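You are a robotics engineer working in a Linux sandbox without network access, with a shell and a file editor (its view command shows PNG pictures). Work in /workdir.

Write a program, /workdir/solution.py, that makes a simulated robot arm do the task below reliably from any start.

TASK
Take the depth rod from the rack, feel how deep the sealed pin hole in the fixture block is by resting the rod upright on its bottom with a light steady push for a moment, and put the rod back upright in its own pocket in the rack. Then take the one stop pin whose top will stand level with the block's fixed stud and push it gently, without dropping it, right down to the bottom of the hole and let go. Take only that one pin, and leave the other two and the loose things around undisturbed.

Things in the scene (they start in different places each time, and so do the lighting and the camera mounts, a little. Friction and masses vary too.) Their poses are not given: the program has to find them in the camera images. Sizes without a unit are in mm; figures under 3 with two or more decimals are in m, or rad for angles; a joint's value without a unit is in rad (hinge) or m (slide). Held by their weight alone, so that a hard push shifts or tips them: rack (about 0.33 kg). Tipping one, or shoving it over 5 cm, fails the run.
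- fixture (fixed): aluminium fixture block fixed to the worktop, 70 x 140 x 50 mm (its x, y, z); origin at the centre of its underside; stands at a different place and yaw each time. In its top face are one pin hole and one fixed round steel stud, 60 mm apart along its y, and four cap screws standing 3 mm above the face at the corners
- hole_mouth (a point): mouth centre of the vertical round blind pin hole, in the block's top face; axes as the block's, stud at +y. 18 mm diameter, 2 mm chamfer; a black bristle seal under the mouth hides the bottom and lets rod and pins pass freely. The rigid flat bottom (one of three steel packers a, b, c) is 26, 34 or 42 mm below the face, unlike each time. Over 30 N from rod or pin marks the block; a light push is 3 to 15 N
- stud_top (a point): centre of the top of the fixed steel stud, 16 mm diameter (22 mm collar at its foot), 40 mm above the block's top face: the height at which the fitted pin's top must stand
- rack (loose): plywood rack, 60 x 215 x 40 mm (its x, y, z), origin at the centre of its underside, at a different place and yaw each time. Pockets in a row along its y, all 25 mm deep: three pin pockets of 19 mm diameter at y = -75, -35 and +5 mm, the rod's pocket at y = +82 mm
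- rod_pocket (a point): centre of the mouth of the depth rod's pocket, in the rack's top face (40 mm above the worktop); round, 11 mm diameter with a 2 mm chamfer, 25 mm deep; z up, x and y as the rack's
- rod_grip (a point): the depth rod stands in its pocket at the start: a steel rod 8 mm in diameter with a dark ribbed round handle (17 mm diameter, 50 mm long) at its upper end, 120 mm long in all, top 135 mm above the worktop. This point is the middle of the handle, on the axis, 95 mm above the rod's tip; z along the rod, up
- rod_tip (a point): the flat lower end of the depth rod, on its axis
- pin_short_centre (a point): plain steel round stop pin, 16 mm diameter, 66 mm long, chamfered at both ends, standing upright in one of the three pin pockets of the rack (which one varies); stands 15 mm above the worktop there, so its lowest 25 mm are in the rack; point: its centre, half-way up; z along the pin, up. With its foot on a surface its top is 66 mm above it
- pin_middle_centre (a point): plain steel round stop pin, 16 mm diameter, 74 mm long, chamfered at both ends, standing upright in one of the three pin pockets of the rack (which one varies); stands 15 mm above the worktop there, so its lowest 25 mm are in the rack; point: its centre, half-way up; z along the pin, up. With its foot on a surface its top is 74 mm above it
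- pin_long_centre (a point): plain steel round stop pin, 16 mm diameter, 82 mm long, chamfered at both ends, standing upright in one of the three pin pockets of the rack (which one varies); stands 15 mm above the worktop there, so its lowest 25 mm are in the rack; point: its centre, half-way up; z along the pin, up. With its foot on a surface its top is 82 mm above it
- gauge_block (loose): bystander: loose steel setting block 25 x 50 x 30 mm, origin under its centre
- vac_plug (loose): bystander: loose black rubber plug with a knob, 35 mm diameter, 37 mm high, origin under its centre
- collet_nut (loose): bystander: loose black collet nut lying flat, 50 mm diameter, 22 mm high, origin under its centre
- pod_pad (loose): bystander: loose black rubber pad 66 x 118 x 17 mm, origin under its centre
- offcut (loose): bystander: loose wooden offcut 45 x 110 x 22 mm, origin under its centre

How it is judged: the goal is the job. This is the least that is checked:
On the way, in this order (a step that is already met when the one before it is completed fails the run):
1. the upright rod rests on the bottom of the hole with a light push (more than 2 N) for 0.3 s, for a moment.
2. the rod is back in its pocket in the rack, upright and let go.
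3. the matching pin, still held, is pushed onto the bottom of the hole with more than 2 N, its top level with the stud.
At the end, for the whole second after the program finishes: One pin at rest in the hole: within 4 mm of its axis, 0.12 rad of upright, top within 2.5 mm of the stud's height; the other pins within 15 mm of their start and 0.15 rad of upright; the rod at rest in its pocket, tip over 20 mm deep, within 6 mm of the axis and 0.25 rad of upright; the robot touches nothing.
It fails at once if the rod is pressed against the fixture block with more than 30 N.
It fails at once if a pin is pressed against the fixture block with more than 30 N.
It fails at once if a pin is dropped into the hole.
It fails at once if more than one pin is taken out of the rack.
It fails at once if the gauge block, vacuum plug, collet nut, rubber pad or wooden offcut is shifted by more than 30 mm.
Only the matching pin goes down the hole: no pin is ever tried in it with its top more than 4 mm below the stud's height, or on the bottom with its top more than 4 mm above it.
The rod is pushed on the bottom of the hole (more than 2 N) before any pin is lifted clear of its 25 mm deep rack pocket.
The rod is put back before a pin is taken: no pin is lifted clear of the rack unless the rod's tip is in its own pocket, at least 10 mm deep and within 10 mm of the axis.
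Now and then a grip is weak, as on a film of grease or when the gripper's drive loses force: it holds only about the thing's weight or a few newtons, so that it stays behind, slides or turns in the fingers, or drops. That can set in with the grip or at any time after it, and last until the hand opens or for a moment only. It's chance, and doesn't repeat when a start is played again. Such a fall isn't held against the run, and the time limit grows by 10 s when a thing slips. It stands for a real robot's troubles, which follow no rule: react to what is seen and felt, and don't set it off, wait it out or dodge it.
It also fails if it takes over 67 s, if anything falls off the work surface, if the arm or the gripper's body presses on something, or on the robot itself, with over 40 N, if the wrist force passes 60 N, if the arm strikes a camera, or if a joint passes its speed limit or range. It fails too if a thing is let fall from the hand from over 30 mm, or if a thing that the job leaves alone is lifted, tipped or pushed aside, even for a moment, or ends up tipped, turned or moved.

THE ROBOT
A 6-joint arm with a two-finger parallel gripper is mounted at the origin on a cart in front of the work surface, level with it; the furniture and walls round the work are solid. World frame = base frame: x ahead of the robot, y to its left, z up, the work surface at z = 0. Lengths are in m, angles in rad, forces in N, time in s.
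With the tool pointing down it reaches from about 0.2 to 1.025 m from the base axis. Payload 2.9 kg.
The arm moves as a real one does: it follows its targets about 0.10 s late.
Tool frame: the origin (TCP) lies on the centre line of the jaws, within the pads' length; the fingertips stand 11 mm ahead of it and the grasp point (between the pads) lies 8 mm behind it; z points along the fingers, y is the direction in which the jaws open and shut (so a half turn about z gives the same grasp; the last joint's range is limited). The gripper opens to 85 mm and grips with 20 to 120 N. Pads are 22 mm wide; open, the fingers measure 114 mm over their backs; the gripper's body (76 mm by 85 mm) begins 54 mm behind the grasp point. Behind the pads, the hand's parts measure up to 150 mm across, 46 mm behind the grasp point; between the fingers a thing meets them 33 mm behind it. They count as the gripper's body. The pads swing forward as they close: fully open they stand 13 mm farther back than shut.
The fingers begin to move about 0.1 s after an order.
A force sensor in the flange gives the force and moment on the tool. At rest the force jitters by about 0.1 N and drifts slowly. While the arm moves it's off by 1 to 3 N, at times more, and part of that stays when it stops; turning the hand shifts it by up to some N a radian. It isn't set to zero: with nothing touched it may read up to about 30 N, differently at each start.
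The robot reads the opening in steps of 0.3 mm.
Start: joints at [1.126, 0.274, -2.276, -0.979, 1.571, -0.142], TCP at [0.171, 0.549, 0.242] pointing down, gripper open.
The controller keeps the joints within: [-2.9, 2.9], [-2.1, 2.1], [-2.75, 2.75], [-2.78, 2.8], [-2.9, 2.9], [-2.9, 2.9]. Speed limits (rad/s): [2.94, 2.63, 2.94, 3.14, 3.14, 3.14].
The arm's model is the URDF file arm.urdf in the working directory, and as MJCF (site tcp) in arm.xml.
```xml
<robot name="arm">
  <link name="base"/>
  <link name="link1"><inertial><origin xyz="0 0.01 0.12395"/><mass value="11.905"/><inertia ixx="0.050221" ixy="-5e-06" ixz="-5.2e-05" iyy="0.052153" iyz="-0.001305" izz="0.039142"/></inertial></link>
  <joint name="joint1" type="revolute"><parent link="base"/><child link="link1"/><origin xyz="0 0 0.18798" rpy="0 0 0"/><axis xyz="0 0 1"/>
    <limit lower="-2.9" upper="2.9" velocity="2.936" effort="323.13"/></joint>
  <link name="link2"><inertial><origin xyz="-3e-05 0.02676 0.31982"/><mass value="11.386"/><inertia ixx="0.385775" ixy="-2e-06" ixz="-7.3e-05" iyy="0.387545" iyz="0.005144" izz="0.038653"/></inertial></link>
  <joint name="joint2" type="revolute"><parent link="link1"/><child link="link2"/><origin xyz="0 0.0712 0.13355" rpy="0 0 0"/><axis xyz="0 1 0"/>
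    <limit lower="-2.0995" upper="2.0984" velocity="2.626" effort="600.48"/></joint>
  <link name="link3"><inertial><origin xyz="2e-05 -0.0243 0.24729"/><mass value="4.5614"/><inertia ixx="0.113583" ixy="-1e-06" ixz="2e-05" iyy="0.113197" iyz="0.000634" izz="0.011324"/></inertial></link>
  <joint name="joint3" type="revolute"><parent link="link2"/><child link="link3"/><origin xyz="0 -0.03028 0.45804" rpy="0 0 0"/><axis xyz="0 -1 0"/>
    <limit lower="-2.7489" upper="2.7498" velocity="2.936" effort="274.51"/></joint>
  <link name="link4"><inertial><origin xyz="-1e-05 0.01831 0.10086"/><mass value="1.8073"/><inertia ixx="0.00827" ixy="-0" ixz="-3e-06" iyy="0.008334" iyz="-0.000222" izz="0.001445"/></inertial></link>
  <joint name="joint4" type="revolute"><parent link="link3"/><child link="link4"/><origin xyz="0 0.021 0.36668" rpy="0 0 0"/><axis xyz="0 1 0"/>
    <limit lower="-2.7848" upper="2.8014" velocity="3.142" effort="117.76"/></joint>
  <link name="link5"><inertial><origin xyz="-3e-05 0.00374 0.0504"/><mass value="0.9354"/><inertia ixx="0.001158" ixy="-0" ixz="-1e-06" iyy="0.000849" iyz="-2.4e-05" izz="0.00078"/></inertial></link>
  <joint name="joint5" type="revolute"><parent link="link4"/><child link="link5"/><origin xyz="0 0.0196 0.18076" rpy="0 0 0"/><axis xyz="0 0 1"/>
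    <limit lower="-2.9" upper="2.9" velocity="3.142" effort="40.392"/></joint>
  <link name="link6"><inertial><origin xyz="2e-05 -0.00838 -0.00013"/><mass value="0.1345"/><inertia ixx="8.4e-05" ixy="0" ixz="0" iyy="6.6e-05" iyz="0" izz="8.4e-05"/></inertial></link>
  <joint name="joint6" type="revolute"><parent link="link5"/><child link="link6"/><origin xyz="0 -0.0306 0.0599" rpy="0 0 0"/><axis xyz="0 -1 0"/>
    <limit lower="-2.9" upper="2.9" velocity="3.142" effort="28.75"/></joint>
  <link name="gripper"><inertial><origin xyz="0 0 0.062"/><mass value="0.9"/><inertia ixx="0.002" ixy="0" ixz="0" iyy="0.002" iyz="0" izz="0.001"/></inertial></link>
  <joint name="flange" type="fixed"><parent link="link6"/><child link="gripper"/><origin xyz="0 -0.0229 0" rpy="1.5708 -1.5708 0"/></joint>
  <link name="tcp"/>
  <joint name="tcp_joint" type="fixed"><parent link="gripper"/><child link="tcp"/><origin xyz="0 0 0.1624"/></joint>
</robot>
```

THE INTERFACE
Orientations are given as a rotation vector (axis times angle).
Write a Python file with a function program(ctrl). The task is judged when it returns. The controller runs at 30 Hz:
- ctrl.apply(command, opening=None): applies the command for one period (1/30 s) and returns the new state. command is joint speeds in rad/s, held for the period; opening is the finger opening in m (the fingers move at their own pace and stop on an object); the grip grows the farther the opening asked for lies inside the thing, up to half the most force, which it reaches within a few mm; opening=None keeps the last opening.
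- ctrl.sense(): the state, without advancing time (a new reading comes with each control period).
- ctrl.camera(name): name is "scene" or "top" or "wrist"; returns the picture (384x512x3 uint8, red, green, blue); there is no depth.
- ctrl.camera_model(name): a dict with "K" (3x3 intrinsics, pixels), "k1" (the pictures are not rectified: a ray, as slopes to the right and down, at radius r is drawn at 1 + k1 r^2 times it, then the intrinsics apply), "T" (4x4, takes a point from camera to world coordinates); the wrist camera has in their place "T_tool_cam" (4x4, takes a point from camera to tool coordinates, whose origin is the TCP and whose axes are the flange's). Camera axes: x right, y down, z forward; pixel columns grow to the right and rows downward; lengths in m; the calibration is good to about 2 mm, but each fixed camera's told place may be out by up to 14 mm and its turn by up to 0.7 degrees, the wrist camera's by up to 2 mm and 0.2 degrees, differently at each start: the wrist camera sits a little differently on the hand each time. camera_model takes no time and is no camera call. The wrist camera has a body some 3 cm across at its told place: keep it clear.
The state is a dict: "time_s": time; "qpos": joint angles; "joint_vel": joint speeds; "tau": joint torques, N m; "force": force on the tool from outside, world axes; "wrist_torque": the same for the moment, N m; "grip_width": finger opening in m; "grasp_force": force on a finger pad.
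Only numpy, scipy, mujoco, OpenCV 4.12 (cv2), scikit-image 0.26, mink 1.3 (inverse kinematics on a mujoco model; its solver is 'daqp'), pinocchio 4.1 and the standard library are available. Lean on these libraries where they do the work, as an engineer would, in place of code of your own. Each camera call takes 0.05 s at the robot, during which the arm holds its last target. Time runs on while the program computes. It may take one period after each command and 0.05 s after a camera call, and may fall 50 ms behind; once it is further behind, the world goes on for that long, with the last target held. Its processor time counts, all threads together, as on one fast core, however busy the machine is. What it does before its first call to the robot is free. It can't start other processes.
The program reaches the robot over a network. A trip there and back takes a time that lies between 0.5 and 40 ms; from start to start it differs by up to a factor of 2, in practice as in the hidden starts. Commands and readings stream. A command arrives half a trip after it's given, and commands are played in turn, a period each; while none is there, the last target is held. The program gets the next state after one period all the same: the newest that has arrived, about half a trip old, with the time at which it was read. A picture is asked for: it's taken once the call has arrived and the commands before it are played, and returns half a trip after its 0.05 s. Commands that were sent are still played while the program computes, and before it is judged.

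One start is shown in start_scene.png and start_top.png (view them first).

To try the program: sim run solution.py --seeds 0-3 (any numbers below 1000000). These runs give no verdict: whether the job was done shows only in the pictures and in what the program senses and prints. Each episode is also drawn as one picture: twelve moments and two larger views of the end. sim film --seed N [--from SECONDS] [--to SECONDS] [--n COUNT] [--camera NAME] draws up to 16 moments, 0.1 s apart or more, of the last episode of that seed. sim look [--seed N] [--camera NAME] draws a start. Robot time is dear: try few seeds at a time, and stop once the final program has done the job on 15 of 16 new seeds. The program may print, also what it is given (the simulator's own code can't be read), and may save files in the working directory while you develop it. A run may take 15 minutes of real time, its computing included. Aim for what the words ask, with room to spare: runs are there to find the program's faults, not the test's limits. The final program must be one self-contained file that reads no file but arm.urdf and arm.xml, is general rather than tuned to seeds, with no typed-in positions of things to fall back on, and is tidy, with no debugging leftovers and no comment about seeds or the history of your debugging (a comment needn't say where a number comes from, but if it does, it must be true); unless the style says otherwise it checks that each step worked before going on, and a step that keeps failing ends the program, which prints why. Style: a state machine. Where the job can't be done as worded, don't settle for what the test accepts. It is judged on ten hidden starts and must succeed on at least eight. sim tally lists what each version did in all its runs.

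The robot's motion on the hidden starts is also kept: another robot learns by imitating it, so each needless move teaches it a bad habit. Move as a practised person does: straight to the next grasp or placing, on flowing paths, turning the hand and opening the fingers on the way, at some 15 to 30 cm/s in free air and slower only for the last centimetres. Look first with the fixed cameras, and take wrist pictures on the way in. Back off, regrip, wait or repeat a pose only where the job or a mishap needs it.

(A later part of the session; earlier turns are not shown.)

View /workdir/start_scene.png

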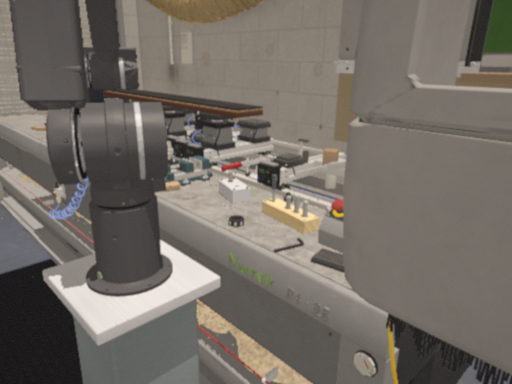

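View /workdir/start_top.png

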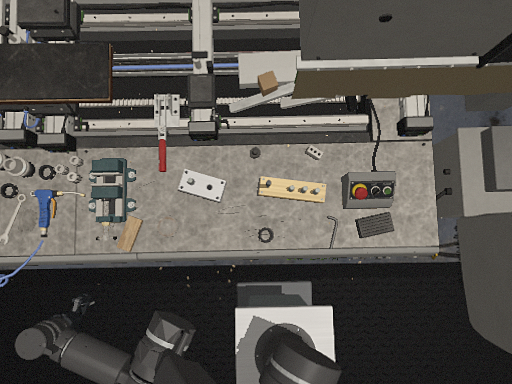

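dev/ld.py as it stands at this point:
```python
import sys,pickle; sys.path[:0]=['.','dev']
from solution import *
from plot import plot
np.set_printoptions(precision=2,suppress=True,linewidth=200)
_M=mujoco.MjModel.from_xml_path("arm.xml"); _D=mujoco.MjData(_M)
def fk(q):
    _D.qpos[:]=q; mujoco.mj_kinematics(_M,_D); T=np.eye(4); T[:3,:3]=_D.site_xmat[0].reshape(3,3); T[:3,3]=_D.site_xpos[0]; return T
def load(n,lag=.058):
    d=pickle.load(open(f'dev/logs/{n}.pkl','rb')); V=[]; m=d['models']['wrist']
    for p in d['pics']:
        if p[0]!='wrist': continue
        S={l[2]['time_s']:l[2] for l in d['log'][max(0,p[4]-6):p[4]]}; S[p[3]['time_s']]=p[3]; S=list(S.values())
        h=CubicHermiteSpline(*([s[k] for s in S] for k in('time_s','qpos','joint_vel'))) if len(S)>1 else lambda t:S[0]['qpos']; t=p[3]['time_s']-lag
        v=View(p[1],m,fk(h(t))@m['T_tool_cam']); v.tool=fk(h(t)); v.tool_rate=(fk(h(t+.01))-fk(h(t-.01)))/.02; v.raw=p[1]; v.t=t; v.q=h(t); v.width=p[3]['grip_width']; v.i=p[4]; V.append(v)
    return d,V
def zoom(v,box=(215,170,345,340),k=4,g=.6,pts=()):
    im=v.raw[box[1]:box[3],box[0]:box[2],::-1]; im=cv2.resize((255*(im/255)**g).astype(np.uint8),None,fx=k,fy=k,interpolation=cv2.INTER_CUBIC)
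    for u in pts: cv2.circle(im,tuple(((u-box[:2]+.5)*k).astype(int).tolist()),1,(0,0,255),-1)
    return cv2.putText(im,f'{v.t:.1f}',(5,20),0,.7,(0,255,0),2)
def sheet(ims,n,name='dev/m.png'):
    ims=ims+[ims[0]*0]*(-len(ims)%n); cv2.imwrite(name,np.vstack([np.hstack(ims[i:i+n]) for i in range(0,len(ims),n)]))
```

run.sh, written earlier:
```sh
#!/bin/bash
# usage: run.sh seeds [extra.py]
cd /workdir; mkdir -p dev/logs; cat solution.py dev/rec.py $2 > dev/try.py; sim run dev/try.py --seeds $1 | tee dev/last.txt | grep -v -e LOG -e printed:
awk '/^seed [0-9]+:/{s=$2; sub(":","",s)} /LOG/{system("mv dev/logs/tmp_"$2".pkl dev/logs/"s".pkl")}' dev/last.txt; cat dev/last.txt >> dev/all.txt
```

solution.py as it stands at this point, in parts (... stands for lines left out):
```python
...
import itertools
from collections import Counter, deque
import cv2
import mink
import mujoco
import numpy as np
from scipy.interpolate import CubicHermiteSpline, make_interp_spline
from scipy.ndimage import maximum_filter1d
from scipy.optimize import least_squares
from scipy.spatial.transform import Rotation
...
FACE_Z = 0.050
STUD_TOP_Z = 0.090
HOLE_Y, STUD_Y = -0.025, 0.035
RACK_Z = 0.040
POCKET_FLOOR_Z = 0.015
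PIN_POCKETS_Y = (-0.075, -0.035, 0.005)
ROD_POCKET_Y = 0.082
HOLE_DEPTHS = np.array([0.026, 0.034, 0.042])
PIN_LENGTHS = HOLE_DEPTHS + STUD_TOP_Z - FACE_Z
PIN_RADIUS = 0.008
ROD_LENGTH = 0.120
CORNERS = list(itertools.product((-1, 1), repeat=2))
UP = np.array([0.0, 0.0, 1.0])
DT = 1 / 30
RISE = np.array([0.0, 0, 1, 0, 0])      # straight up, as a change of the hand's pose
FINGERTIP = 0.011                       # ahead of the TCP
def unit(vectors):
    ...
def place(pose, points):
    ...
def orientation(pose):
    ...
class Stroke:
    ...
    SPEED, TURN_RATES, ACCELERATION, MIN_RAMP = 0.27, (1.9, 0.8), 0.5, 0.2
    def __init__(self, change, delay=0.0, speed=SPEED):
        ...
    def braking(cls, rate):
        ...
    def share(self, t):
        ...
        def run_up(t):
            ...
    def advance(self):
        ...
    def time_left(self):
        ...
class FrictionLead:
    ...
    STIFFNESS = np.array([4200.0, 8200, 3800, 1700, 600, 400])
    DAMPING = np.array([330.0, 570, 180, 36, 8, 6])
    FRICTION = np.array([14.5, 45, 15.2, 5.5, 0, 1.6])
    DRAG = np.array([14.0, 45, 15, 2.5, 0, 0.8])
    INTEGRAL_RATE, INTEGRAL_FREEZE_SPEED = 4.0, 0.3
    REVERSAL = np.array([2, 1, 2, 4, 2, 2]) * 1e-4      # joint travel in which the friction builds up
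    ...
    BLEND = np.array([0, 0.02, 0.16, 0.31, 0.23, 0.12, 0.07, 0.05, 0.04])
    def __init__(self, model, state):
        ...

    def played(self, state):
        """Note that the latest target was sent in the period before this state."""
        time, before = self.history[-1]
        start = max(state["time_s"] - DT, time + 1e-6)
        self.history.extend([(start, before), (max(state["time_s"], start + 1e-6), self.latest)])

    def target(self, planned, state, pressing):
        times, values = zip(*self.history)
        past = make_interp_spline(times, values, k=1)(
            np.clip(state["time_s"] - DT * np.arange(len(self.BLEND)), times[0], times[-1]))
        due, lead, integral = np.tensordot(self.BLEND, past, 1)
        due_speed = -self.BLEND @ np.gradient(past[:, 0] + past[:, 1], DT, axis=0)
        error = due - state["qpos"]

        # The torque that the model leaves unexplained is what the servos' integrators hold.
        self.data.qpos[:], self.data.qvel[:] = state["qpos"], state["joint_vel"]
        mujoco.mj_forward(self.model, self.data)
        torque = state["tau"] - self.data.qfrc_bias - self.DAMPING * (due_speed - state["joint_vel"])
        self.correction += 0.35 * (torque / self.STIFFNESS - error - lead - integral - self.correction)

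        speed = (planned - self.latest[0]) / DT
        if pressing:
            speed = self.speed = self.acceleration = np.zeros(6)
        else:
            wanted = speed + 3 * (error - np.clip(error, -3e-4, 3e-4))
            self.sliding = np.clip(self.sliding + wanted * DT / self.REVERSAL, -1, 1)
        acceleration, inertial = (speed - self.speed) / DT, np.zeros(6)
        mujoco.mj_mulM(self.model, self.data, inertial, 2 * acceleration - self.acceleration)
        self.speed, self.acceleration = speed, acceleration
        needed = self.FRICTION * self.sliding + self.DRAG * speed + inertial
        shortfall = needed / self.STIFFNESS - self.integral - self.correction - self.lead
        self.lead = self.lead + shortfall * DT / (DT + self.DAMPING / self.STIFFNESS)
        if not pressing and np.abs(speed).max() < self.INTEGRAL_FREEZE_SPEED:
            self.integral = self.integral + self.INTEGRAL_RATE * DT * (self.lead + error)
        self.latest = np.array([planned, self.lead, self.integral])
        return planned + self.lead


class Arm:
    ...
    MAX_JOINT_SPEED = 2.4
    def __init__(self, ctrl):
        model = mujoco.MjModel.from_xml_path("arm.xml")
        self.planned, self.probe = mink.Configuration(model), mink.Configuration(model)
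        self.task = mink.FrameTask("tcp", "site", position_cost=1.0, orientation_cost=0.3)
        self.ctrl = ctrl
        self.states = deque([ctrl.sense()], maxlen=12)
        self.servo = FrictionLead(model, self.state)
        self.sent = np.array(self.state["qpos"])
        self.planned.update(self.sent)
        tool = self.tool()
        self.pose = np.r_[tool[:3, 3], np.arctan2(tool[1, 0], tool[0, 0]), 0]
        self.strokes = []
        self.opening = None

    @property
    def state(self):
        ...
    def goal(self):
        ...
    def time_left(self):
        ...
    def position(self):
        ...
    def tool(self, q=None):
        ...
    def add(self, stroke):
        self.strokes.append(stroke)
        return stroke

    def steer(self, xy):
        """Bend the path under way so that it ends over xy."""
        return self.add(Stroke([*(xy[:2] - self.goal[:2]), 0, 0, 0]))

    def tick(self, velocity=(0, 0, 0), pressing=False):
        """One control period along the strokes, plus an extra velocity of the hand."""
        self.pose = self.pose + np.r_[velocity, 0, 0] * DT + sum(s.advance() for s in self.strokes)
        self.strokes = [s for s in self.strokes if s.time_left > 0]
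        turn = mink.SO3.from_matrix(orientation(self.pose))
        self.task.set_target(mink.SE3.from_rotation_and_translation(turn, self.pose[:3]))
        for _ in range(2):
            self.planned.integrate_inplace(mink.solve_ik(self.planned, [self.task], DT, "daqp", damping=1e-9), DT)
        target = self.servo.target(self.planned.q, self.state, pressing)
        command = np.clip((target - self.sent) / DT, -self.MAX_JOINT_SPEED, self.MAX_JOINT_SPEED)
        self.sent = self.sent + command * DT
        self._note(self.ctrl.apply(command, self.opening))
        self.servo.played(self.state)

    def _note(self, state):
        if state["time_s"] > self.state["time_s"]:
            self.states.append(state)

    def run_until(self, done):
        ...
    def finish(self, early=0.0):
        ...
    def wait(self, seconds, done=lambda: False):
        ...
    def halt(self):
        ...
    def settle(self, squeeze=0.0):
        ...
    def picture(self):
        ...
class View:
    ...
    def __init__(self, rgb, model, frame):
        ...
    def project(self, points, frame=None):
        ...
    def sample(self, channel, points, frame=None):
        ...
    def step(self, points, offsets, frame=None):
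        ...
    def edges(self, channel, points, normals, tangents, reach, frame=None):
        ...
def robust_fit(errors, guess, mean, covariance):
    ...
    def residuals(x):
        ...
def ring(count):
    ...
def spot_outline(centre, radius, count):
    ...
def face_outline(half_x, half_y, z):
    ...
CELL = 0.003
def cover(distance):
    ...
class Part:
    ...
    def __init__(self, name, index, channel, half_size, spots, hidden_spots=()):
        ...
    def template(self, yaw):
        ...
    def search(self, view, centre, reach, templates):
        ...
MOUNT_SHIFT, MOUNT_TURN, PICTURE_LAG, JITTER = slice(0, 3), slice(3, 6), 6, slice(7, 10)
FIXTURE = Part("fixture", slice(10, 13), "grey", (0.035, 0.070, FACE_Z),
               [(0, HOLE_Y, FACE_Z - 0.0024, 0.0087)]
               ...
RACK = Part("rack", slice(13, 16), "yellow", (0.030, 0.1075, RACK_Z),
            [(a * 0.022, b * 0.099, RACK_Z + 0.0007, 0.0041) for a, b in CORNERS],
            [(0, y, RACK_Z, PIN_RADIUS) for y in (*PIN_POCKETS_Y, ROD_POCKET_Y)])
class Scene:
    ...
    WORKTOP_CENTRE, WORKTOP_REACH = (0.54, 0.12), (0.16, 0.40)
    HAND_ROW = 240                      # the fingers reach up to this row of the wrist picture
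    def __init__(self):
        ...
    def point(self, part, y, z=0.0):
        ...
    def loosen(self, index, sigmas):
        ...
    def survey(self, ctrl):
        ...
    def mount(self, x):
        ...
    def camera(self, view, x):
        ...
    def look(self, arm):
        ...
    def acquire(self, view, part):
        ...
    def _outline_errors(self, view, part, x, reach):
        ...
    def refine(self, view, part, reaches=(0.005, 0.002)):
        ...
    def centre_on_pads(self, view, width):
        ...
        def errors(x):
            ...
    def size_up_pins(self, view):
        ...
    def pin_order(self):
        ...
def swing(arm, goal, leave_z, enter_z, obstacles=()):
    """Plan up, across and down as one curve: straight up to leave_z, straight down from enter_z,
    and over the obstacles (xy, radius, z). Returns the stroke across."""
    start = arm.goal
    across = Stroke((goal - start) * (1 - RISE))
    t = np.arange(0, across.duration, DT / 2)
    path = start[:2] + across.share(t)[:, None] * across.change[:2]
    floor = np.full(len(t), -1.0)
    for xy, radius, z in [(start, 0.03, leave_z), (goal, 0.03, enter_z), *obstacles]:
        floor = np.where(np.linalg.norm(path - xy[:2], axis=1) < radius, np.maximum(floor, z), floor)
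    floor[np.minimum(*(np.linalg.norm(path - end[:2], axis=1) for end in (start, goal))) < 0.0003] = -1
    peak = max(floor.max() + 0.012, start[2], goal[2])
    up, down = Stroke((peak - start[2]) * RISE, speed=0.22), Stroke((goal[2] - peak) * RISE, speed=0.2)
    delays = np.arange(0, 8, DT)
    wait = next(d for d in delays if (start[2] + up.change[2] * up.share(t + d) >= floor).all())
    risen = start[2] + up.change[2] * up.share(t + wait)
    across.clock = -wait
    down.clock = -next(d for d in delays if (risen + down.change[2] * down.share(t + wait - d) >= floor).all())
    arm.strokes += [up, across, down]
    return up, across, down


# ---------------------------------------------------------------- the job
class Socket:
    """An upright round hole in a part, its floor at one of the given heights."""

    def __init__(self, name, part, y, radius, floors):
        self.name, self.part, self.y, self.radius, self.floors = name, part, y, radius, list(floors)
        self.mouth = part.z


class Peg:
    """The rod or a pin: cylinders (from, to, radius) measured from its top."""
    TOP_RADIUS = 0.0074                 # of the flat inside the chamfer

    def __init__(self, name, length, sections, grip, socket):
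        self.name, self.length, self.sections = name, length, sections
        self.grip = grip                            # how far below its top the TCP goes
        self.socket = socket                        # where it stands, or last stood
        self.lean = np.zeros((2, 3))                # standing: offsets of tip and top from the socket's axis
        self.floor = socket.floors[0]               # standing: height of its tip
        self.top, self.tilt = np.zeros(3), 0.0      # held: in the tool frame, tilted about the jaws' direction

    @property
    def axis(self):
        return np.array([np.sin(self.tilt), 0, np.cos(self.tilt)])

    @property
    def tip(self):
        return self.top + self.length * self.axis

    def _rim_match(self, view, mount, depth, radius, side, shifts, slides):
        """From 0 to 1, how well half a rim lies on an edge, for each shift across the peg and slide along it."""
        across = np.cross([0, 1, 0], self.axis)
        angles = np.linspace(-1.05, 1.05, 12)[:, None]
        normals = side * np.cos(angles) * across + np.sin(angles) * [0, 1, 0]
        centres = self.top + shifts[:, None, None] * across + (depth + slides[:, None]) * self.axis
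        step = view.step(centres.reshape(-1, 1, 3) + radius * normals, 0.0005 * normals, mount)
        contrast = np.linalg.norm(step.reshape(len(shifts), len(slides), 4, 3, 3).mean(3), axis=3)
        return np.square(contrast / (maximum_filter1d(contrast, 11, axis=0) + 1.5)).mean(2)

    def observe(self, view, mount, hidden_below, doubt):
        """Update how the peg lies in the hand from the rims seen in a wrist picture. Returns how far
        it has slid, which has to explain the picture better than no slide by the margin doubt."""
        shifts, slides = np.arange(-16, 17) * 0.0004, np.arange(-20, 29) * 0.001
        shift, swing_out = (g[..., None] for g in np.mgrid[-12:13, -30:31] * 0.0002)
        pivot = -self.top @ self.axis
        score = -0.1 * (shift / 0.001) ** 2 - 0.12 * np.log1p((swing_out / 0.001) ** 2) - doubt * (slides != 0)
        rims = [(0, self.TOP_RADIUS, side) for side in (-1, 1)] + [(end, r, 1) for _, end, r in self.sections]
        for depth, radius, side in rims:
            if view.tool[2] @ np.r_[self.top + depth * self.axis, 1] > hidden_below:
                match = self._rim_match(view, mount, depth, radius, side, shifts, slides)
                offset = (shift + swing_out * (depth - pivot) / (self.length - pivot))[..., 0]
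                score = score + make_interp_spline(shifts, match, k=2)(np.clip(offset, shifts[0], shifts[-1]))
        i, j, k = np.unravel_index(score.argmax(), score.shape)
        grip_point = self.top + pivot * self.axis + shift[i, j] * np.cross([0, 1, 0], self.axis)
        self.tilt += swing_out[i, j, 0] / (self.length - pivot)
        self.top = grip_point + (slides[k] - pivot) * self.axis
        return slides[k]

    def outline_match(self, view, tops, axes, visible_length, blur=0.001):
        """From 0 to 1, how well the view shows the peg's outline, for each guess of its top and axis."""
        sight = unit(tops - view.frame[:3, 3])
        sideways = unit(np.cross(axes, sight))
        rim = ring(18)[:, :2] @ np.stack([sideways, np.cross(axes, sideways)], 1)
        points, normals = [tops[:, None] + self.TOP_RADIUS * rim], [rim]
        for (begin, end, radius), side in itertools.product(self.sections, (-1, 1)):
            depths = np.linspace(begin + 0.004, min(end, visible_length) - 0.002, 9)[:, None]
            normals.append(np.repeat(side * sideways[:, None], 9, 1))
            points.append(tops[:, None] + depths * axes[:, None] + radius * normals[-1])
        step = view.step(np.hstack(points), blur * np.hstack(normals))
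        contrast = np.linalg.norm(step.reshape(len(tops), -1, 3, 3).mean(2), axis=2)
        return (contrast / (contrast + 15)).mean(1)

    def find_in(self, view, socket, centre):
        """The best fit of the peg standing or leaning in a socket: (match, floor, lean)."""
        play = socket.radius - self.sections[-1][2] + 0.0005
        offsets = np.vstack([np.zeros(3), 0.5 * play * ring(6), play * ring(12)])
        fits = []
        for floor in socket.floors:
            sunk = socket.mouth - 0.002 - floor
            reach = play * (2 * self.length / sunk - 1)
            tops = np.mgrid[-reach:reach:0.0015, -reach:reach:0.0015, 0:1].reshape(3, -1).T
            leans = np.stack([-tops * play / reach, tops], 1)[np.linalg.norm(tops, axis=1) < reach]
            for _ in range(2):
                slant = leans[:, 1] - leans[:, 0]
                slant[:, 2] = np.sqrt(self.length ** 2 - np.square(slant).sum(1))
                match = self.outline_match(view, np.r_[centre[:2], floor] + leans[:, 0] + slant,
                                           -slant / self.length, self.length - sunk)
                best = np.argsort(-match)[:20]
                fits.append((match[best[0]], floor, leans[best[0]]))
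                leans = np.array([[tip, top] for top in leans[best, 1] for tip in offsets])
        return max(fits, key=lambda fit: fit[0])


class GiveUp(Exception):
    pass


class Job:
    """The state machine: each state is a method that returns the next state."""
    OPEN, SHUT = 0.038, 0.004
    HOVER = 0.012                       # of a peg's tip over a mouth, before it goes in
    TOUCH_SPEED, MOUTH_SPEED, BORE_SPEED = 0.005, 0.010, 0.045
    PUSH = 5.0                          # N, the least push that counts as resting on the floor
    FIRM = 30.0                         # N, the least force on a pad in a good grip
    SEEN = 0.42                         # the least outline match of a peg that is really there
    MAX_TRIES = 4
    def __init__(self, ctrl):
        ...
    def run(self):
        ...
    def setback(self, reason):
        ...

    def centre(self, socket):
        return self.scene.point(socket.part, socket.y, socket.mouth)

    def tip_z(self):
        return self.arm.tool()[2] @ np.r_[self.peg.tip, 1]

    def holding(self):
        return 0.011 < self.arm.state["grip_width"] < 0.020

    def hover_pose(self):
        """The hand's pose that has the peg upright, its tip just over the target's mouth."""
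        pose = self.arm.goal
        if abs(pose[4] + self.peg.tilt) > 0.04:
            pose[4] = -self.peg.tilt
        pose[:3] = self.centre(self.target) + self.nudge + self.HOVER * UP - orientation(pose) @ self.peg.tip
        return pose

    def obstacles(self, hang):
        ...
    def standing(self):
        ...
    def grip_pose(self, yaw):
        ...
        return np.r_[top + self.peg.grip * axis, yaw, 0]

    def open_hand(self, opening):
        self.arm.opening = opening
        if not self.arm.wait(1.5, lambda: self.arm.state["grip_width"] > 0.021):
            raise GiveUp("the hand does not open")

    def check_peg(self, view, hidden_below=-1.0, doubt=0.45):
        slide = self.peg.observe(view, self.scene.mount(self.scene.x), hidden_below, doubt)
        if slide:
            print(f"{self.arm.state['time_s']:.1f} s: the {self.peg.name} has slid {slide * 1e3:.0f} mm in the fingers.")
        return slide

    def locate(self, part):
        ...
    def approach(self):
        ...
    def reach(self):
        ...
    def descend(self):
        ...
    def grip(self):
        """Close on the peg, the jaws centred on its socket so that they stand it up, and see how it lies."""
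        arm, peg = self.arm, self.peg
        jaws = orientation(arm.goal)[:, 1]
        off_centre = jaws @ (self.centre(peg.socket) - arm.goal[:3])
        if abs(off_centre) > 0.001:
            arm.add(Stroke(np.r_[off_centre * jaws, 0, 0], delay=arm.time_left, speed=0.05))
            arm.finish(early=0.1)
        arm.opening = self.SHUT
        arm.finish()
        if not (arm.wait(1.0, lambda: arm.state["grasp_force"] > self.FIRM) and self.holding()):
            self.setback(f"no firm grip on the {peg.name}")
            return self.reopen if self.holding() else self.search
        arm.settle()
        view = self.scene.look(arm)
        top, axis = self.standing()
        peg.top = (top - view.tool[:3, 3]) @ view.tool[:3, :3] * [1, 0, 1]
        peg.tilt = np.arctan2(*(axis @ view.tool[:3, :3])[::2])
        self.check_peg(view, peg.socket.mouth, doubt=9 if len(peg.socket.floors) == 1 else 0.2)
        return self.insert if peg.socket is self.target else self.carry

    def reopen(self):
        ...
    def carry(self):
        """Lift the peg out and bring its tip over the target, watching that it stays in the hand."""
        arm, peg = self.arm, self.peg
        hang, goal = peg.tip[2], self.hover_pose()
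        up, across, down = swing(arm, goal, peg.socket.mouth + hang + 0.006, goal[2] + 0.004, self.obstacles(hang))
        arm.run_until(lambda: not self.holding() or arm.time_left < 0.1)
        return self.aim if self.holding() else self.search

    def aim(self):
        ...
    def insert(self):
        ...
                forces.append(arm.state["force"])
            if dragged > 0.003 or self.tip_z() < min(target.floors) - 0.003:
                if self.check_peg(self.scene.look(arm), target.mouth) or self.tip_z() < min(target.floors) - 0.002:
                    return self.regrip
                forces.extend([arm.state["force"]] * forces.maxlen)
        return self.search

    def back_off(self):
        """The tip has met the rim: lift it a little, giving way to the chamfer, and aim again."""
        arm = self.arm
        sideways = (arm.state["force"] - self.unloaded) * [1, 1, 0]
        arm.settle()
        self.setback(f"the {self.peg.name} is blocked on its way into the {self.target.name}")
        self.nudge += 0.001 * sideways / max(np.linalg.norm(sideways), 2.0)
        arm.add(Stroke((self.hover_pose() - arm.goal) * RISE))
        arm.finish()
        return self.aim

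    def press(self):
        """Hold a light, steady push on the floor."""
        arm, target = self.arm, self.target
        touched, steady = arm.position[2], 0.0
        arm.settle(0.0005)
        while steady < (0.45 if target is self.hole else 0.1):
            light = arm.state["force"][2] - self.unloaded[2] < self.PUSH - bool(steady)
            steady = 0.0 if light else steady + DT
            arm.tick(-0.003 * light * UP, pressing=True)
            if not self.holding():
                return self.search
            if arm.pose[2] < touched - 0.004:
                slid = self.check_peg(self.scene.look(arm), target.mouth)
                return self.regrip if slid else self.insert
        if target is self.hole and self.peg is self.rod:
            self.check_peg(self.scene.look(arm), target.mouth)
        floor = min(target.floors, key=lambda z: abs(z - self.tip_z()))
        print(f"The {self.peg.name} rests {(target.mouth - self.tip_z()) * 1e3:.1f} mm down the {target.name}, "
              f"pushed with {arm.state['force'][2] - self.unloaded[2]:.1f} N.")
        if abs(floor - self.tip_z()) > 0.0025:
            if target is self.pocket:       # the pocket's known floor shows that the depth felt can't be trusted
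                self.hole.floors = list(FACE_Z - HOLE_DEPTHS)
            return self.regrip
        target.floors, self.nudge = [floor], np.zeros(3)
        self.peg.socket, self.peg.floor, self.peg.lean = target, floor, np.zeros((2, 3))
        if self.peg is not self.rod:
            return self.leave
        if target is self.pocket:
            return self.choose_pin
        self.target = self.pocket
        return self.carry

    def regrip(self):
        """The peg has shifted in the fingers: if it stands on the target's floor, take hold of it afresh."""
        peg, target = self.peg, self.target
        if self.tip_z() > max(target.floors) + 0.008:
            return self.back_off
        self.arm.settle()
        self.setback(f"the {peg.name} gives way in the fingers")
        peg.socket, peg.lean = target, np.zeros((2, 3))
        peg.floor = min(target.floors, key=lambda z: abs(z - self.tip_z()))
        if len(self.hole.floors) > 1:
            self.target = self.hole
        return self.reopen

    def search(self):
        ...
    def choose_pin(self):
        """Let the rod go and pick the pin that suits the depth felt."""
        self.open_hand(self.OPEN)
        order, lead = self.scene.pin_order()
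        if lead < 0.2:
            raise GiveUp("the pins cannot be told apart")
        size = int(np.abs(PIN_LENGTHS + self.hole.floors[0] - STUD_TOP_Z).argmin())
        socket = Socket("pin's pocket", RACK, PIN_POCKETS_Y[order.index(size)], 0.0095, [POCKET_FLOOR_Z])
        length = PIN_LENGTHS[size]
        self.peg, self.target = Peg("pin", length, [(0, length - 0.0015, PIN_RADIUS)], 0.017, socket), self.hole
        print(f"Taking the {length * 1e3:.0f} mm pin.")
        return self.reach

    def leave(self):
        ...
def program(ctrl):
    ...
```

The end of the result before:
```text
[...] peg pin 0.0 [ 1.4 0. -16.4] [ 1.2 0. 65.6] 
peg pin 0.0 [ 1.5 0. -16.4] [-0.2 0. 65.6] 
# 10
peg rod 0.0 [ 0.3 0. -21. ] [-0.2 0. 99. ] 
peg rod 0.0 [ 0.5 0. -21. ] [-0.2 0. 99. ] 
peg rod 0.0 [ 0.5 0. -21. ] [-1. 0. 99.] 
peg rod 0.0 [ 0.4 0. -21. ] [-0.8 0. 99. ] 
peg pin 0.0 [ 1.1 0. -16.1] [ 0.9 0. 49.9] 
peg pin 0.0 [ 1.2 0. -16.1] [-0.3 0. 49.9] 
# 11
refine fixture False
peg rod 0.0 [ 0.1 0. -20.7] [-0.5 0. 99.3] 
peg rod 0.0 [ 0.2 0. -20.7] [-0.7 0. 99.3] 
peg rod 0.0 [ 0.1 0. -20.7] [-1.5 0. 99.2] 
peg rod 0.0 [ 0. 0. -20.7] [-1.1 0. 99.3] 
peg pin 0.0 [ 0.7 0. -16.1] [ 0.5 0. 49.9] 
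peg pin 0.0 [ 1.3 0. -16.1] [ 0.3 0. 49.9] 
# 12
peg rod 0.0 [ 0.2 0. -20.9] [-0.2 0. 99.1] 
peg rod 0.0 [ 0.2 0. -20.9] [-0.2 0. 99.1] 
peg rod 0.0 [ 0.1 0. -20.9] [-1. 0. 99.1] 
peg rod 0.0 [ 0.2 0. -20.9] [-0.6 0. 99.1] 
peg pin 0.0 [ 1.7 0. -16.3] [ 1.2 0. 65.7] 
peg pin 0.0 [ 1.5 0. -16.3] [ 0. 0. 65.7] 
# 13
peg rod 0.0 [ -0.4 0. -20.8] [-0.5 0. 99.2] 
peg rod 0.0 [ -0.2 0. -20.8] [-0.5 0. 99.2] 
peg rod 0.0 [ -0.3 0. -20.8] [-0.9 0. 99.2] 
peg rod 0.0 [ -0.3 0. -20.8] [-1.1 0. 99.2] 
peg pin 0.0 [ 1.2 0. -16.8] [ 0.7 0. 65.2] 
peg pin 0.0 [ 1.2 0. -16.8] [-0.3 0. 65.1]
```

```bash
cd /workdir; cat > dev/a6.py <<'E'
from ld import *
rows=[]; T=np.arange(3,24,1/30)
for n in sys.argv[1:]:
    L=load(n)[0]['log']; t=[l[2]['time_s'] for l in L]; f=lambda g:np.interp(T,t,[g(l[2]) for l in L])
    rows+=[(f'{n} grasp force(red), width+42, z/50+54',[f(lambda s:s['grasp_force']).clip(52,62),f(lambda s:s['grip_width']*1e3+42).clip(52,62),f(lambda s:fk(s['qpos'])[2,3]*20+51)]),('F',[f(lambda s:s['force'][j]-L[90][2]['force'][j]) for j in range(3)])]
plot(rows,T)
E
python dev/a6.py 7 9 10; cat > dev/a7.py <<'E'
from ld import *
d,V=load(sys.argv[1])
for l in d['log']:
    s=l[2];t=s['time_s']
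    if float(sys.argv[2])<t<float(sys.argv[3]): print(round(t,2),fk(s['qpos'])[:3,3]*1e3,l[0][:3]*1e3,s['force']-d['log'][90][2]['force'],s['tau'][1:4],round(s['grip_width']*1e3,1),round(s['grasp_force'],2))
E
python dev/a7.py 10 19.3 20.3
```

View /workdir/dev/p.png

```text
19.32 [549.73 212.46  74.99] [549.82 212.21  74.  ] [-2.02 -3.55  0.39] [ -8.41  25.84 -13.02] 14.2 58.45
19.36 [549.71 212.45  74.82] [549.82 212.21  73.84] [-2.06 -3.49  0.12] [ -8.13  26.13 -12.99] 14.2 58.45
19.39 [549.69 212.45  74.65] [549.82 212.21  73.67] [-1.83 -3.73  0.23] [ -7.88  26.44 -13.  ] 14.2 58.45
19.43 [549.67 212.45  74.48] [549.82 212.21  73.5 ] [-2.01 -3.82  0.16] [ -7.69  26.71 -12.97] 14.2 58.45
19.46 [549.65 212.44  74.31] [549.82 212.21  73.34] [-1.79 -3.73  0.44] [ -7.58  26.97 -12.99] 14.2 58.45
19.49 [549.62 212.44  74.13] [549.82 212.21  73.17] [-1.92 -3.86  0.4 ] [ -7.58  27.23 -13.01] 14.2 58.45
19.52 [549.69 212.46  74.07] [549.82 212.21  73.  ] [-3.46 -3.99  7.66] [ -6.38  27.44 -11.81] 14.2 59.23
19.56 [549.81 212.48  74.07] [549.82 212.21  73.57] [-3.25 -4.39  8.41] [ -4.81  27.64 -11.03] 14.2 59.3
19.59 [549.9  212.51  74.05] [549.82 212.21  73.57] [-4.11 -4.11 11.3 ] [ -3.46  26.78 -10.65] 14.2 59.63
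19.62 [550.07 212.54  74.05] [549.82 212.21  73.57] [-3.91 -4.22 10.51] [-12.77  24.29 -10.09] 14.2 59.56
19.66 [550.21 212.57  74.08] [549.82 212.21  73.57] [-2.66 -4.17  5.51] [-15.22  22.98  -9.7 ] 14.2 59.23
19.69 [550.29 212.59  74.11] [549.82 212.21  73.57] [-1.95 -4.02  2.36] [-16.31  23.06  -9.35] 14.2 58.78
19.73 [550.29 212.59  74.11] [549.82 212.21  73.47] [-1.95 -4.1   1.86] [-16.39  23.11  -8.68] 14.2 58.74
19.76 [550.29 212.59  74.1 ] [549.82 212.21  73.37] [-2.19 -4.22  2.07] [-16.54  22.57  -8.04] 14.2 58.74
19.79 [550.3  212.58  74.11] [549.82 212.21  73.27] [-2.25 -4.23  2.11] [-14.92  22.1   -7.61] 14.2 58.74
19.82 [550.29 212.6   74.11] [549.82 212.21  73.17] [-1.92 -4.07  1.93] [-12.32  21.66  -7.39] 14.2 58.74
19.86 [550.3  212.6   74.12] [549.82 212.21  73.07] [-2.09 -3.99  2.02] [-9.42 21.28 -7.37] 14.2 58.74
19.89 [550.29 212.59  74.1 ] [549.82 212.21  72.97] [-2.35 -3.9   1.96] [-6.45 20.96 -7.52] 14.2 58.74
19.93 [550.3  212.59  74.11] [549.82 212.21  72.87] [-2.19 -4.02  2.04] [-3.18 20.74 -7.85] 14.2 58.74
19.96 [550.29 212.59  74.11] [549.82 212.21  72.77] [-2.2  -4.11  1.86] [ 0.46 20.65 -8.33] 14.2 58.74
19.99 [550.3  212.58  74.11] [549.82 212.21  72.67] [-2.2  -3.99  1.92] [ 4.38 20.63 -8.96] 14.2 58.74
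20.02 [550.3  212.59  74.07] [549.82 212.21  72.57] [-2.93 -4.32  9.16] [ 1.99 20.71 -9.72] 14.2 59.19
20.06 [550.33 212.6   73.99] [549.82 212.21  72.57] [-3.57 -4.33 20.46] [ 1.61 21.09 -9.42] 14.2 60.56
20.09 [550.41 212.63  73.99] [549.82 212.21  72.57] [-5.1  -4.27 19.06] [ 1.7  21.55 -8.6 ] 14.2 60.56
20.12 [550.47 212.64  73.98] [549.82 212.21  72.57] [-5.79 -4.37 22.16] [ 0.35 21.9  -8.45] 14.2 60.89
20.16 [550.53 212.65  73.98] [549.82 212.21  72.57] [-5.51 -4.54 22.67] [-0.24 22.19 -8.11] 14.2 60.94
20.19 [550.57 212.66  73.98] [549.82 212.21  72.57] [-5.7  -4.71 22.98] [-0.09 22.42 -8.13] 14.2 60.97
20.23 [550.58 212.66  73.98] [549.82 212.21  72.57] [-5.1  -4.77 21.98] [ 0.46 22.63 -8.3 ] 14.2 60.93
20.26 [550.58 212.67  73.98] [549.82 212.21  72.57] [-5.17 -4.54 21.81] [ 0.08 22.8  -8.45] 14.2 60.92
20.29 [550.58 212.67  73.98] [549.82 212.21  72.57] [-5.4  -4.68 21.74] [-0.22 22.91 -8.53] 14.2 60.92
```

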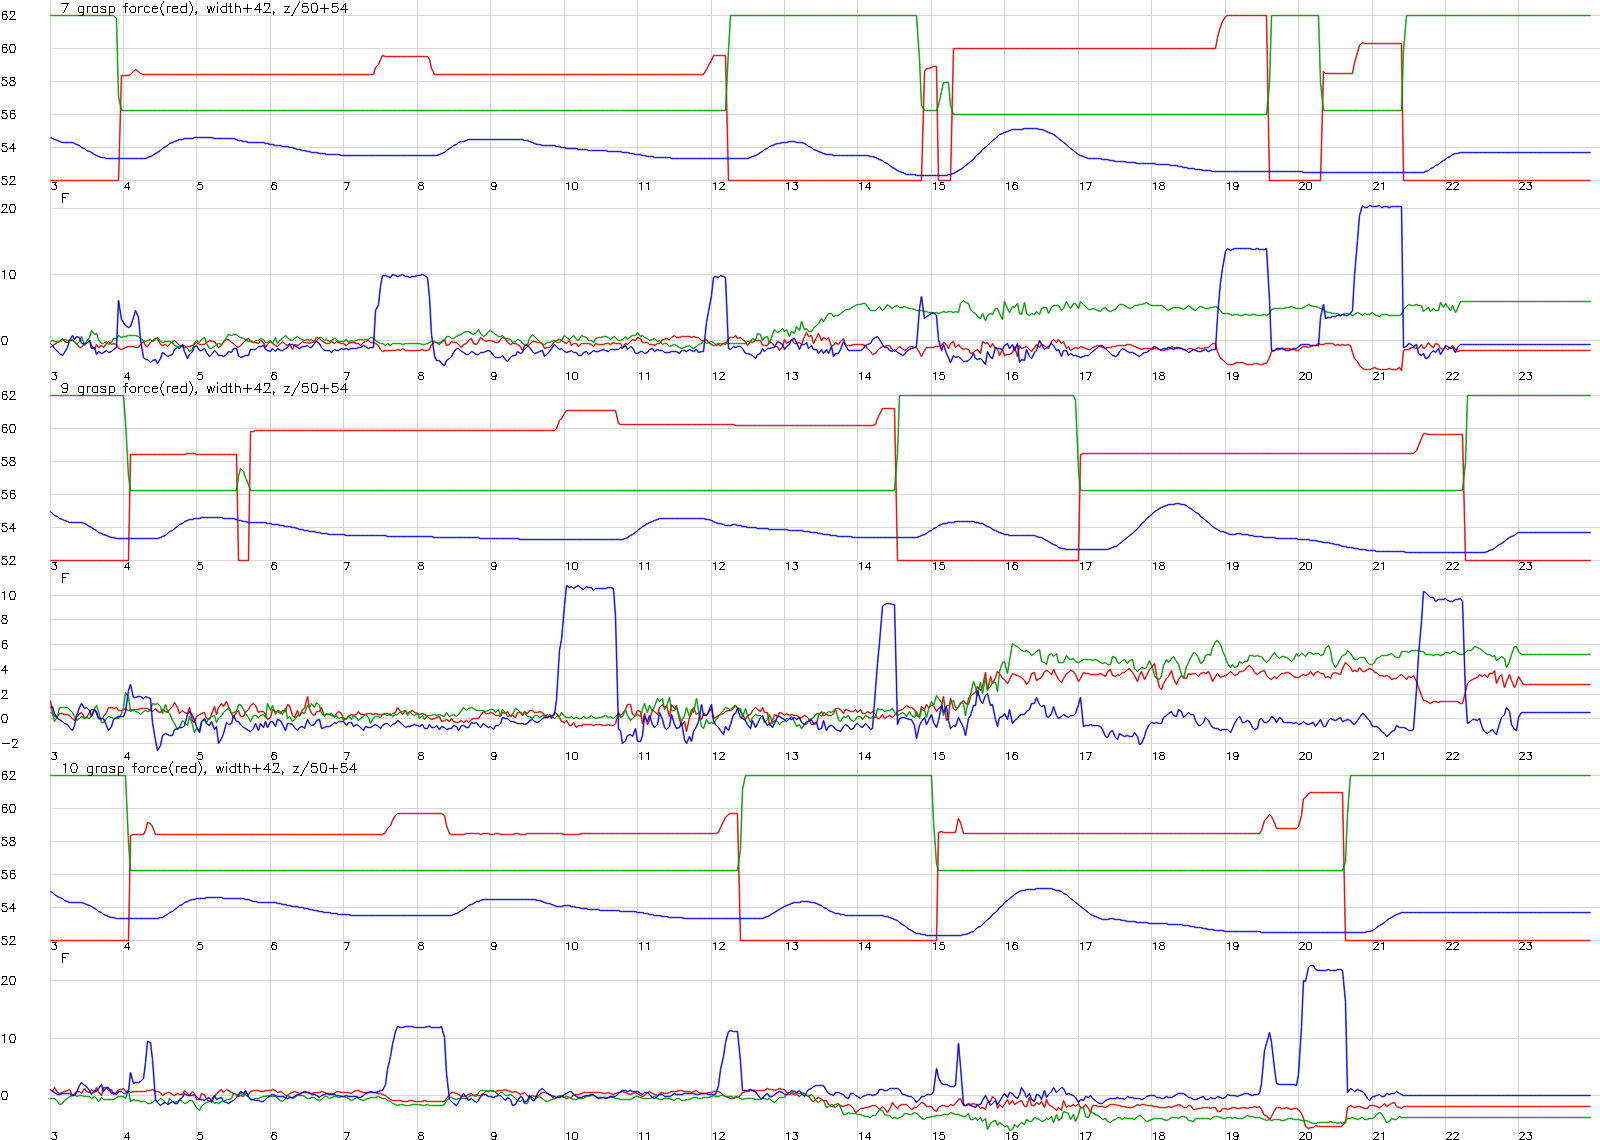

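```bash
cd /workdir; cat > dev/ed.py <<'E'
s=open('solution.py').read()
def rep(a,b):
    global s
    assert a in s,a
    s=s.replace(a,b)
def between(a,b,new):
    global s
    i=s.index(a); j=s.index(b,i); s=s[:i]+new+s[j:]
def save(): open('solution.py','w').write(s)
E
python - <<'E'
exec(open('dev/ed.py').read())
rep("def target(self, planned, state, pressing):\n",'''def target(self, planned, state, resting, braced):
        """The joint targets to send. Resting leaves the joints stuck where they are;
        braced keeps the elbow from giving way to a push from below."""
''')
rep("        if pressing:","        if resting:"); rep("if not pressing and","if not resting and")
rep("        acceleration, inertial =","        if braced:\n            self.sliding[2] = min(self.sliding[2], 0)\n        acceleration, inertial =")
rep("pressing=False):","resting=False, braced=False):"); rep("self.state, pressing)","self.state, resting, braced)"); rep("pressing=","resting=")
rep("        self.opening = None\n","        self.opening = None\n        self.weakest_grip = 0.0             # the least force on a pad since this was last set\n")
rep("            self.states.append(state)\n","            self.states.append(state)\n            self.weakest_grip = min(self.weakest_grip, state[\"grasp_force\"])\n")
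between("    def observe","        shifts, slides = np",'''    def observe(self, view, mount, hidden_below, slide_cost, shift_cost):
        """Update how the peg lies in the hand from the rims seen in a wrist picture, and return how far
        it has slid. The costs weigh any slide along it, and a shift of 1 mm across it, against the match."""
''')
rep("score = -0.1 * (shift / 0.001) ** 2 - 0.12 * np.log1p((swing_out / 0.001) ** 2) - doubt * (slides != 0)","score = -shift_cost * (shift / 0.001) ** 2 - 0.12 * np.log1p((swing_out / 0.001) ** 2)\n        score = score - slide_cost * (slides != 0)")
rep("length - 0.0015, PIN_RADIUS)]","length - 0.0015, 0.0077)]")
between("    def check_peg","        if slide:",'''    def check_peg(self, view, hidden_below=-1.0, suspect=False):
        slide_cost = 0.0 if suspect or self.arm.weakest_grip < self.FIRM else 0.35
        slide = self.peg.observe(view, self.scene.mount(self.scene.x), hidden_below, slide_cost, 0.3)
        self.arm.weakest_grip = min(s["grasp_force"] for s in list(self.arm.states)[-4:])
''')
rep("        self.check_peg(view, peg.socket.mouth, doubt=9 if len(peg.socket.floors) == 1 else 0.2)\n        return self.insert if peg.socket is self.target else self.carry",
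'''        slide_cost = 9.0 if len(peg.socket.floors) == 1 else 0.2
        peg.observe(view, self.scene.mount(self.scene.x), peg.socket.mouth, slide_cost, 0.08)
        self.target = self.destination()
        return self.retouch if peg.socket is self.target else self.carry''')
rep("        arm.settle()\n        view = self.scene.look(arm)\n","        arm.weakest_grip = arm.state[\"grasp_force\"]\n        arm.settle()\n        view = self.scene.look(arm)\n")
rep("    def hover_pose",'''    def firm(self):
        return self.arm.state["grasp_force"] > self.FIRM

    def regained(self):
        """The grip has been weak since the peg was last seen, and is firm again."""
        return self.firm() and self.arm.weakest_grip < self.FIRM

    def destination(self):
        return self.pocket if self.peg is self.rod and len(self.hole.floors) == 1 else self.hole

    def hover_pose''')
rep('''arm.wait(1.0, lambda: arm.state["grasp_force"] > self.FIRM)''',"arm.wait(0.7, self.firm)")
between("        up, across, down = swing(arm, goal, peg.socket.mouth","    def aim",'''        across = swing(arm, goal, peg.socket.mouth + hang + 0.006, goal[2] + 0.002, self.obstacles(hang))
        while arm.time_left > 0.1:
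            arm.tick()
            if not self.holding():
                return self.search
            if not self.firm() and across.clock < 0:
                return self.stop_lifting
            if self.regained():
                arm.add(Stroke(self.check_peg(self.scene.look(arm)) * RISE))
        return self.aim

    def stop_lifting(self):
        """The grip weakened over the peg's own socket: go on if it is firm once stopped, else set the peg down."""
        arm, peg = self.arm, self.peg
        arm.halt()
        if not self.holding():
            return self.search
        self.check_peg(self.scene.look(arm), peg.socket.mouth)
        if self.firm():
            return self.carry
        self.target = peg.socket
        return self.insert

''')
rep("    return up, across, down","    return across")
between("        zones = [","    def back_off",'''        zones = [(max(target.floors) + 0.003, -1.0, self.TOUCH_SPEED)]
        if tight:
            zones.append((target.mouth + 0.0005, target.mouth - 0.0025, self.MOUTH_SPEED))
        forces = deque([s["force"] for s in arm.states][-3:], maxlen=12)
        speed = dragged = 0.0
        while self.holding():
            z = arm.pose[2] + orientation(arm.pose)[2] @ peg.tip
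            limits = [slow + 4 * max(z - begin, 0) for begin, end, slow in zones if z > end]
            speed = min(speed + 0.2 * DT, self.BORE_SPEED, *limits)
            feeling = z < zones[0][0]
            arm.tick(-speed * UP, braced=feeling)
            self.unloaded = np.median(forces, axis=0)
            if self.load() > 2.0 + 40 * speed:
                return self.press if self.tip_z() < max(target.floors) + 0.008 else self.back_off
            dragged = dragged + speed * DT if feeling and self.load() > 1.0 else 0.0
            if not dragged:
                forces.append(arm.state["force"])
            too_deep = self.tip_z() < min(target.floors) - 0.003
            if too_deep or dragged > 0.003 or self.regained():
                if self.check_peg(self.scene.look(arm), target.mouth, suspect=True) < -0.0015 or too_deep:
                    return self.regrip
                return self.insert
        return self.search

    def retouch(self):
        """Lift the tip just off the floor: the joints can't start smoothly against it."""
        self.arm.add(Stroke(0.004 * RISE))
        self.arm.finish()
        self.arm.wait(0.1)
        return self.insert

''')
between("        touched, steady =","            if target is self.pocket:  ",'''        arm.settle(0.0005)
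        arm.wait(0.1)
        pushes = []
        for _ in range(13 if target is self.hole else 2):
            arm.tick(resting=True)
            pushes.append(self.load())
        if not self.holding():
            return self.search
        light = min(pushes) < self.PUSH
        suspect = light or abs(self.nearest_floor() - self.tip_z()) > 0.0015
        if suspect or len(target.floors) > 1:
            self.check_peg(self.scene.look(arm), target.mouth, suspect)
        if not self.firm() or target is not self.destination():
            return self.regrip
        if light:
            reason = f"the {self.peg.name}'s push in the {target.name} does not hold"
            self.setback(reason)
            return self.regrip if self.setbacks[reason] > 1 else self.retouch
        floor = self.nearest_floor()
        print(f"The {self.peg.name} rests {(target.mouth - self.tip_z()) * 1e3:.1f} mm down the {target.name}, "
              f"pushed with {np.mean(pushes):.1f} N.")
        if abs(floor - self.tip_z()) > 0.0025:
''')
rep("peg.floor = min(target.floors, key=lambda z: abs(z - self.tip_z()))\n        if len(self.hole.floors) > 1:\n            self.target = self.hole\n","peg.floor = self.nearest_floor()\n")
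rep("    def holding(self):",'''    def nearest_floor(self):
        return min(self.target.floors, key=lambda z: abs(z - self.tip_z()))

    def load(self):
        return self.arm.state["force"][2] - self.unloaded[2]

    def holding(self):''')
rep("0.005, 0.010, 0.045","0.0045, 0.009, 0.06"); rep("PUSH = 5.0 ","PUSH = 3.5 ")
save()
E
dev/run.sh 14-25 | grep -v -e drawn -e Taking
```

```text
seed 14: ran (23.02 s, 0.05 s of it while the program computed)
  peaks (forces smoothed over 0.04 s; joint_speed as a share of its limit): {'wrist_N': 10.54, 'joint_speed': 0.68}
    The rod rests 25.9 mm down the hole, pushed with 9.1 N.
    The rod rests 25.1 mm down the rod's pocket, pushed with 9.6 N.
       order (1, 0, 2) 1.63
    The pin rests 25.8 mm down the hole, pushed with 10.8 N.
       find_in 0.78 0.024000000000000004 [ 0.9 -1.6 -0.6 -0.6]
    The pin is fitted.
seed 15: ran (26.37 s, 0.05 s of it while the program computed)
  peaks (forces smoothed over 0.04 s; joint_speed as a share of its limit): {'wrist_N': 12.01, 'joint_speed': 0.72}
    The rod rests 33.9 mm down the hole, pushed with 10.7 N.
    The rod rests 25.1 mm down the rod's pocket, pushed with 9.7 N.
       order (1, 0, 2) 1.51
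    The pin rests 33.9 mm down the hole, pushed with 12.1 N.
       find_in 0.79 0.016 [ 0.9  1.6 -0.5  4. ]
    The pin is fitted.
seed 16: ran (27.61 s, 0.05 s of it while the program computed)
  peaks (forces smoothed over 0.04 s; joint_speed as a share of its limit): {'wrist_N': 10.75, 'joint_speed': 0.7}
    The rod rests 42.0 mm down the hole, pushed with 10.3 N.
    The rod rests 25.1 mm down the rod's pocket, pushed with 9.3 N.
       order (2, 1, 0) 1.34
    The pin rests 42.0 mm down the hole, pushed with 11.1 N.
       find_in 0.75 0.008 [ 1.6 -0.9 -1.1  0.4]
    The pin is fitted.
seed 17: ran (23.33 s, 0.05 s of it while the program computed)
  peaks (forces smoothed over 0.04 s; joint_speed as a share of its limit): {'wrist_N': 11.78, 'joint_speed': 0.69}
    The rod rests 25.8 mm down the hole, pushed with 11.1 N.
    The rod rests 25.1 mm down the rod's pocket, pushed with 10.4 N.
       order (2, 0, 1) 1.0
    The pin rests 25.8 mm down the hole, pushed with 12.6 N.
       find_in 0.73 0.024000000000000004 [ 0.4 -0.8 -0.6 -0.6]
    The pin is fitted.
seed 18: ran (27.83 s, 0.05 s of it while the program computed)
  peaks (forces smoothed over 0.04 s; joint_speed as a share of its limit): {'wrist_N': 11.31, 'joint_speed': 0.69}
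    The rod rests 42.0 mm down the hole, pushed with 10.4 N.
    The rod rests 25.1 mm down the rod's pocket, pushed with 9.9 N.
       order (1, 2, 0) 1.58
    The pin rests 42.1 mm down the hole, pushed with 12.1 N.
       find_in 0.45 0.008 [ 1.6 -0.9 -1.1 -1.1]
    The pin is fitted.
seed 19: stopped at 6.44 s: the force at the wrist passed 60 N (6.44 s, 0.05 s of it while the program computed)
  peaks (forces smoothed over 0.04 s; joint_speed as a share of its limit): {'wrist_N': 62.54, 'joint_speed': 0.23}
    6.4 s: the rod is blocked on its way into the hole.
seed 20: ran (27.92 s)
  peaks (forces smoothed over 0.04 s; joint_speed as a share of its limit): {'wrist_N': 11.32, 'joint_speed': 0.71}
    The rod rests 41.9 mm down the hole, pushed with 10.3 N.
    The rod rests 25.1 mm down the rod's pocket, pushed with 10.1 N.
       order (2, 0, 1) 1.64
    The pin rests 42.3 mm down the hole, pushed with 12.0 N.
       find_in 0.69 0.008 [-0.9 -1.6  0.4  0.4]
    The pin is fitted.
seed 21: ran (31.67 s, 0.05 s of it while the program computed)
  peaks (forces smoothed over 0.04 s; joint_speed as a share of its limit): {'wrist_N': 11.06, 'joint_speed': 0.65}
    8.4 s: the rod gives way in the fingers.
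    11.7 s: the rod gives way in the fingers.
    The rod rests 26.5 mm down the hole, pushed with 3.8 N.
    19.5 s: the rod's push in the rod's pocket does not hold.
    The rod rests 26.1 mm down the rod's pocket, pushed with 4.1 N.
       order (2, 1, 0) 1.37
    The pin rests 25.8 mm down the hole, pushed with 10.4 N.
       find_in 0.84 0.024000000000000004 [-0.9 -1.6 -0.6  0.9]
    The pin is fitted.
seed 22: ran (32.17 s, 0.05 s of it while the program computed)
  peaks (forces smoothed over 0.04 s; joint_speed as a share of its limit): {'wrist_N': 11.88, 'joint_speed': 0.66}
    11.8 s: the rod's push in the hole does not hold.
    14.0 s: the rod's push in the hole does not hold.
    14.1 s: the rod gives way in the fingers.
    The rod rests 42.0 mm down the hole, pushed with 11.2 N.
    The rod rests 25.2 mm down the rod's pocket, pushed with 11.0 N.
       order (1, 0, 2) 1.62
    The pin rests 42.0 mm down the hole, pushed with 12.7 N.
       find_in 0.69 0.008 [ 0.9  1.6 -1.1  0.4]
    The pin is fitted.
seed 23: ran (25.35 s)
  peaks (forces smoothed over 0.04 s; joint_speed as a share of its limit): {'wrist_N': 12.49, 'joint_speed': 0.66}
    The rod rests 34.0 mm down the hole, pushed with 10.4 N.
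    The rod rests 25.1 mm down the rod's pocket, pushed with 9.6 N.
       order (0, 2, 1) 1.29
    The pin rests 33.9 mm down the hole, pushed with 12.6 N.
       find_in 0.67 0.016 [-1.6  0.9 -0.5  1. ]
    The pin is fitted.
seed 24: ran (26.83 s, 0.05 s of it while the program computed)
  peaks (forces smoothed over 0.04 s; joint_speed as a share of its limit): {'wrist_N': 10.16, 'joint_speed': 0.69}
    The rod rests 42.1 mm down the hole, pushed with 10.0 N.
    The rod rests 25.2 mm down the rod's pocket, pushed with 9.2 N.
       order (1, 2, 0) 1.21
    21.3 s: the pin has slid -2 mm in the fingers.
    The pin rests 40.0 mm down the hole, pushed with 11.0 N.
       find_in 0.76 0.008 [ 0.4 -0.8 -1.1 -1.1]
    The pin is fitted.
seed 25: ran (25.38 s)
  peaks (forces smoothed over 0.04 s; joint_speed as a share of its limit): {'wrist_N': 12.78, 'joint_speed': 0.72}
    The rod rests 33.9 mm down the hole, pushed with 11.7 N.
    The rod rests 25.2 mm down the rod's pocket, pushed with 12.0 N.
       order (1, 0, 2) 1.64
    The pin rests 34.0 mm down the hole, pushed with 13.2 N.
       find_in 0.71 0.016 [-1.6  0.9 -0.5 -0.5]
    The pin is fitted.
12 run
```

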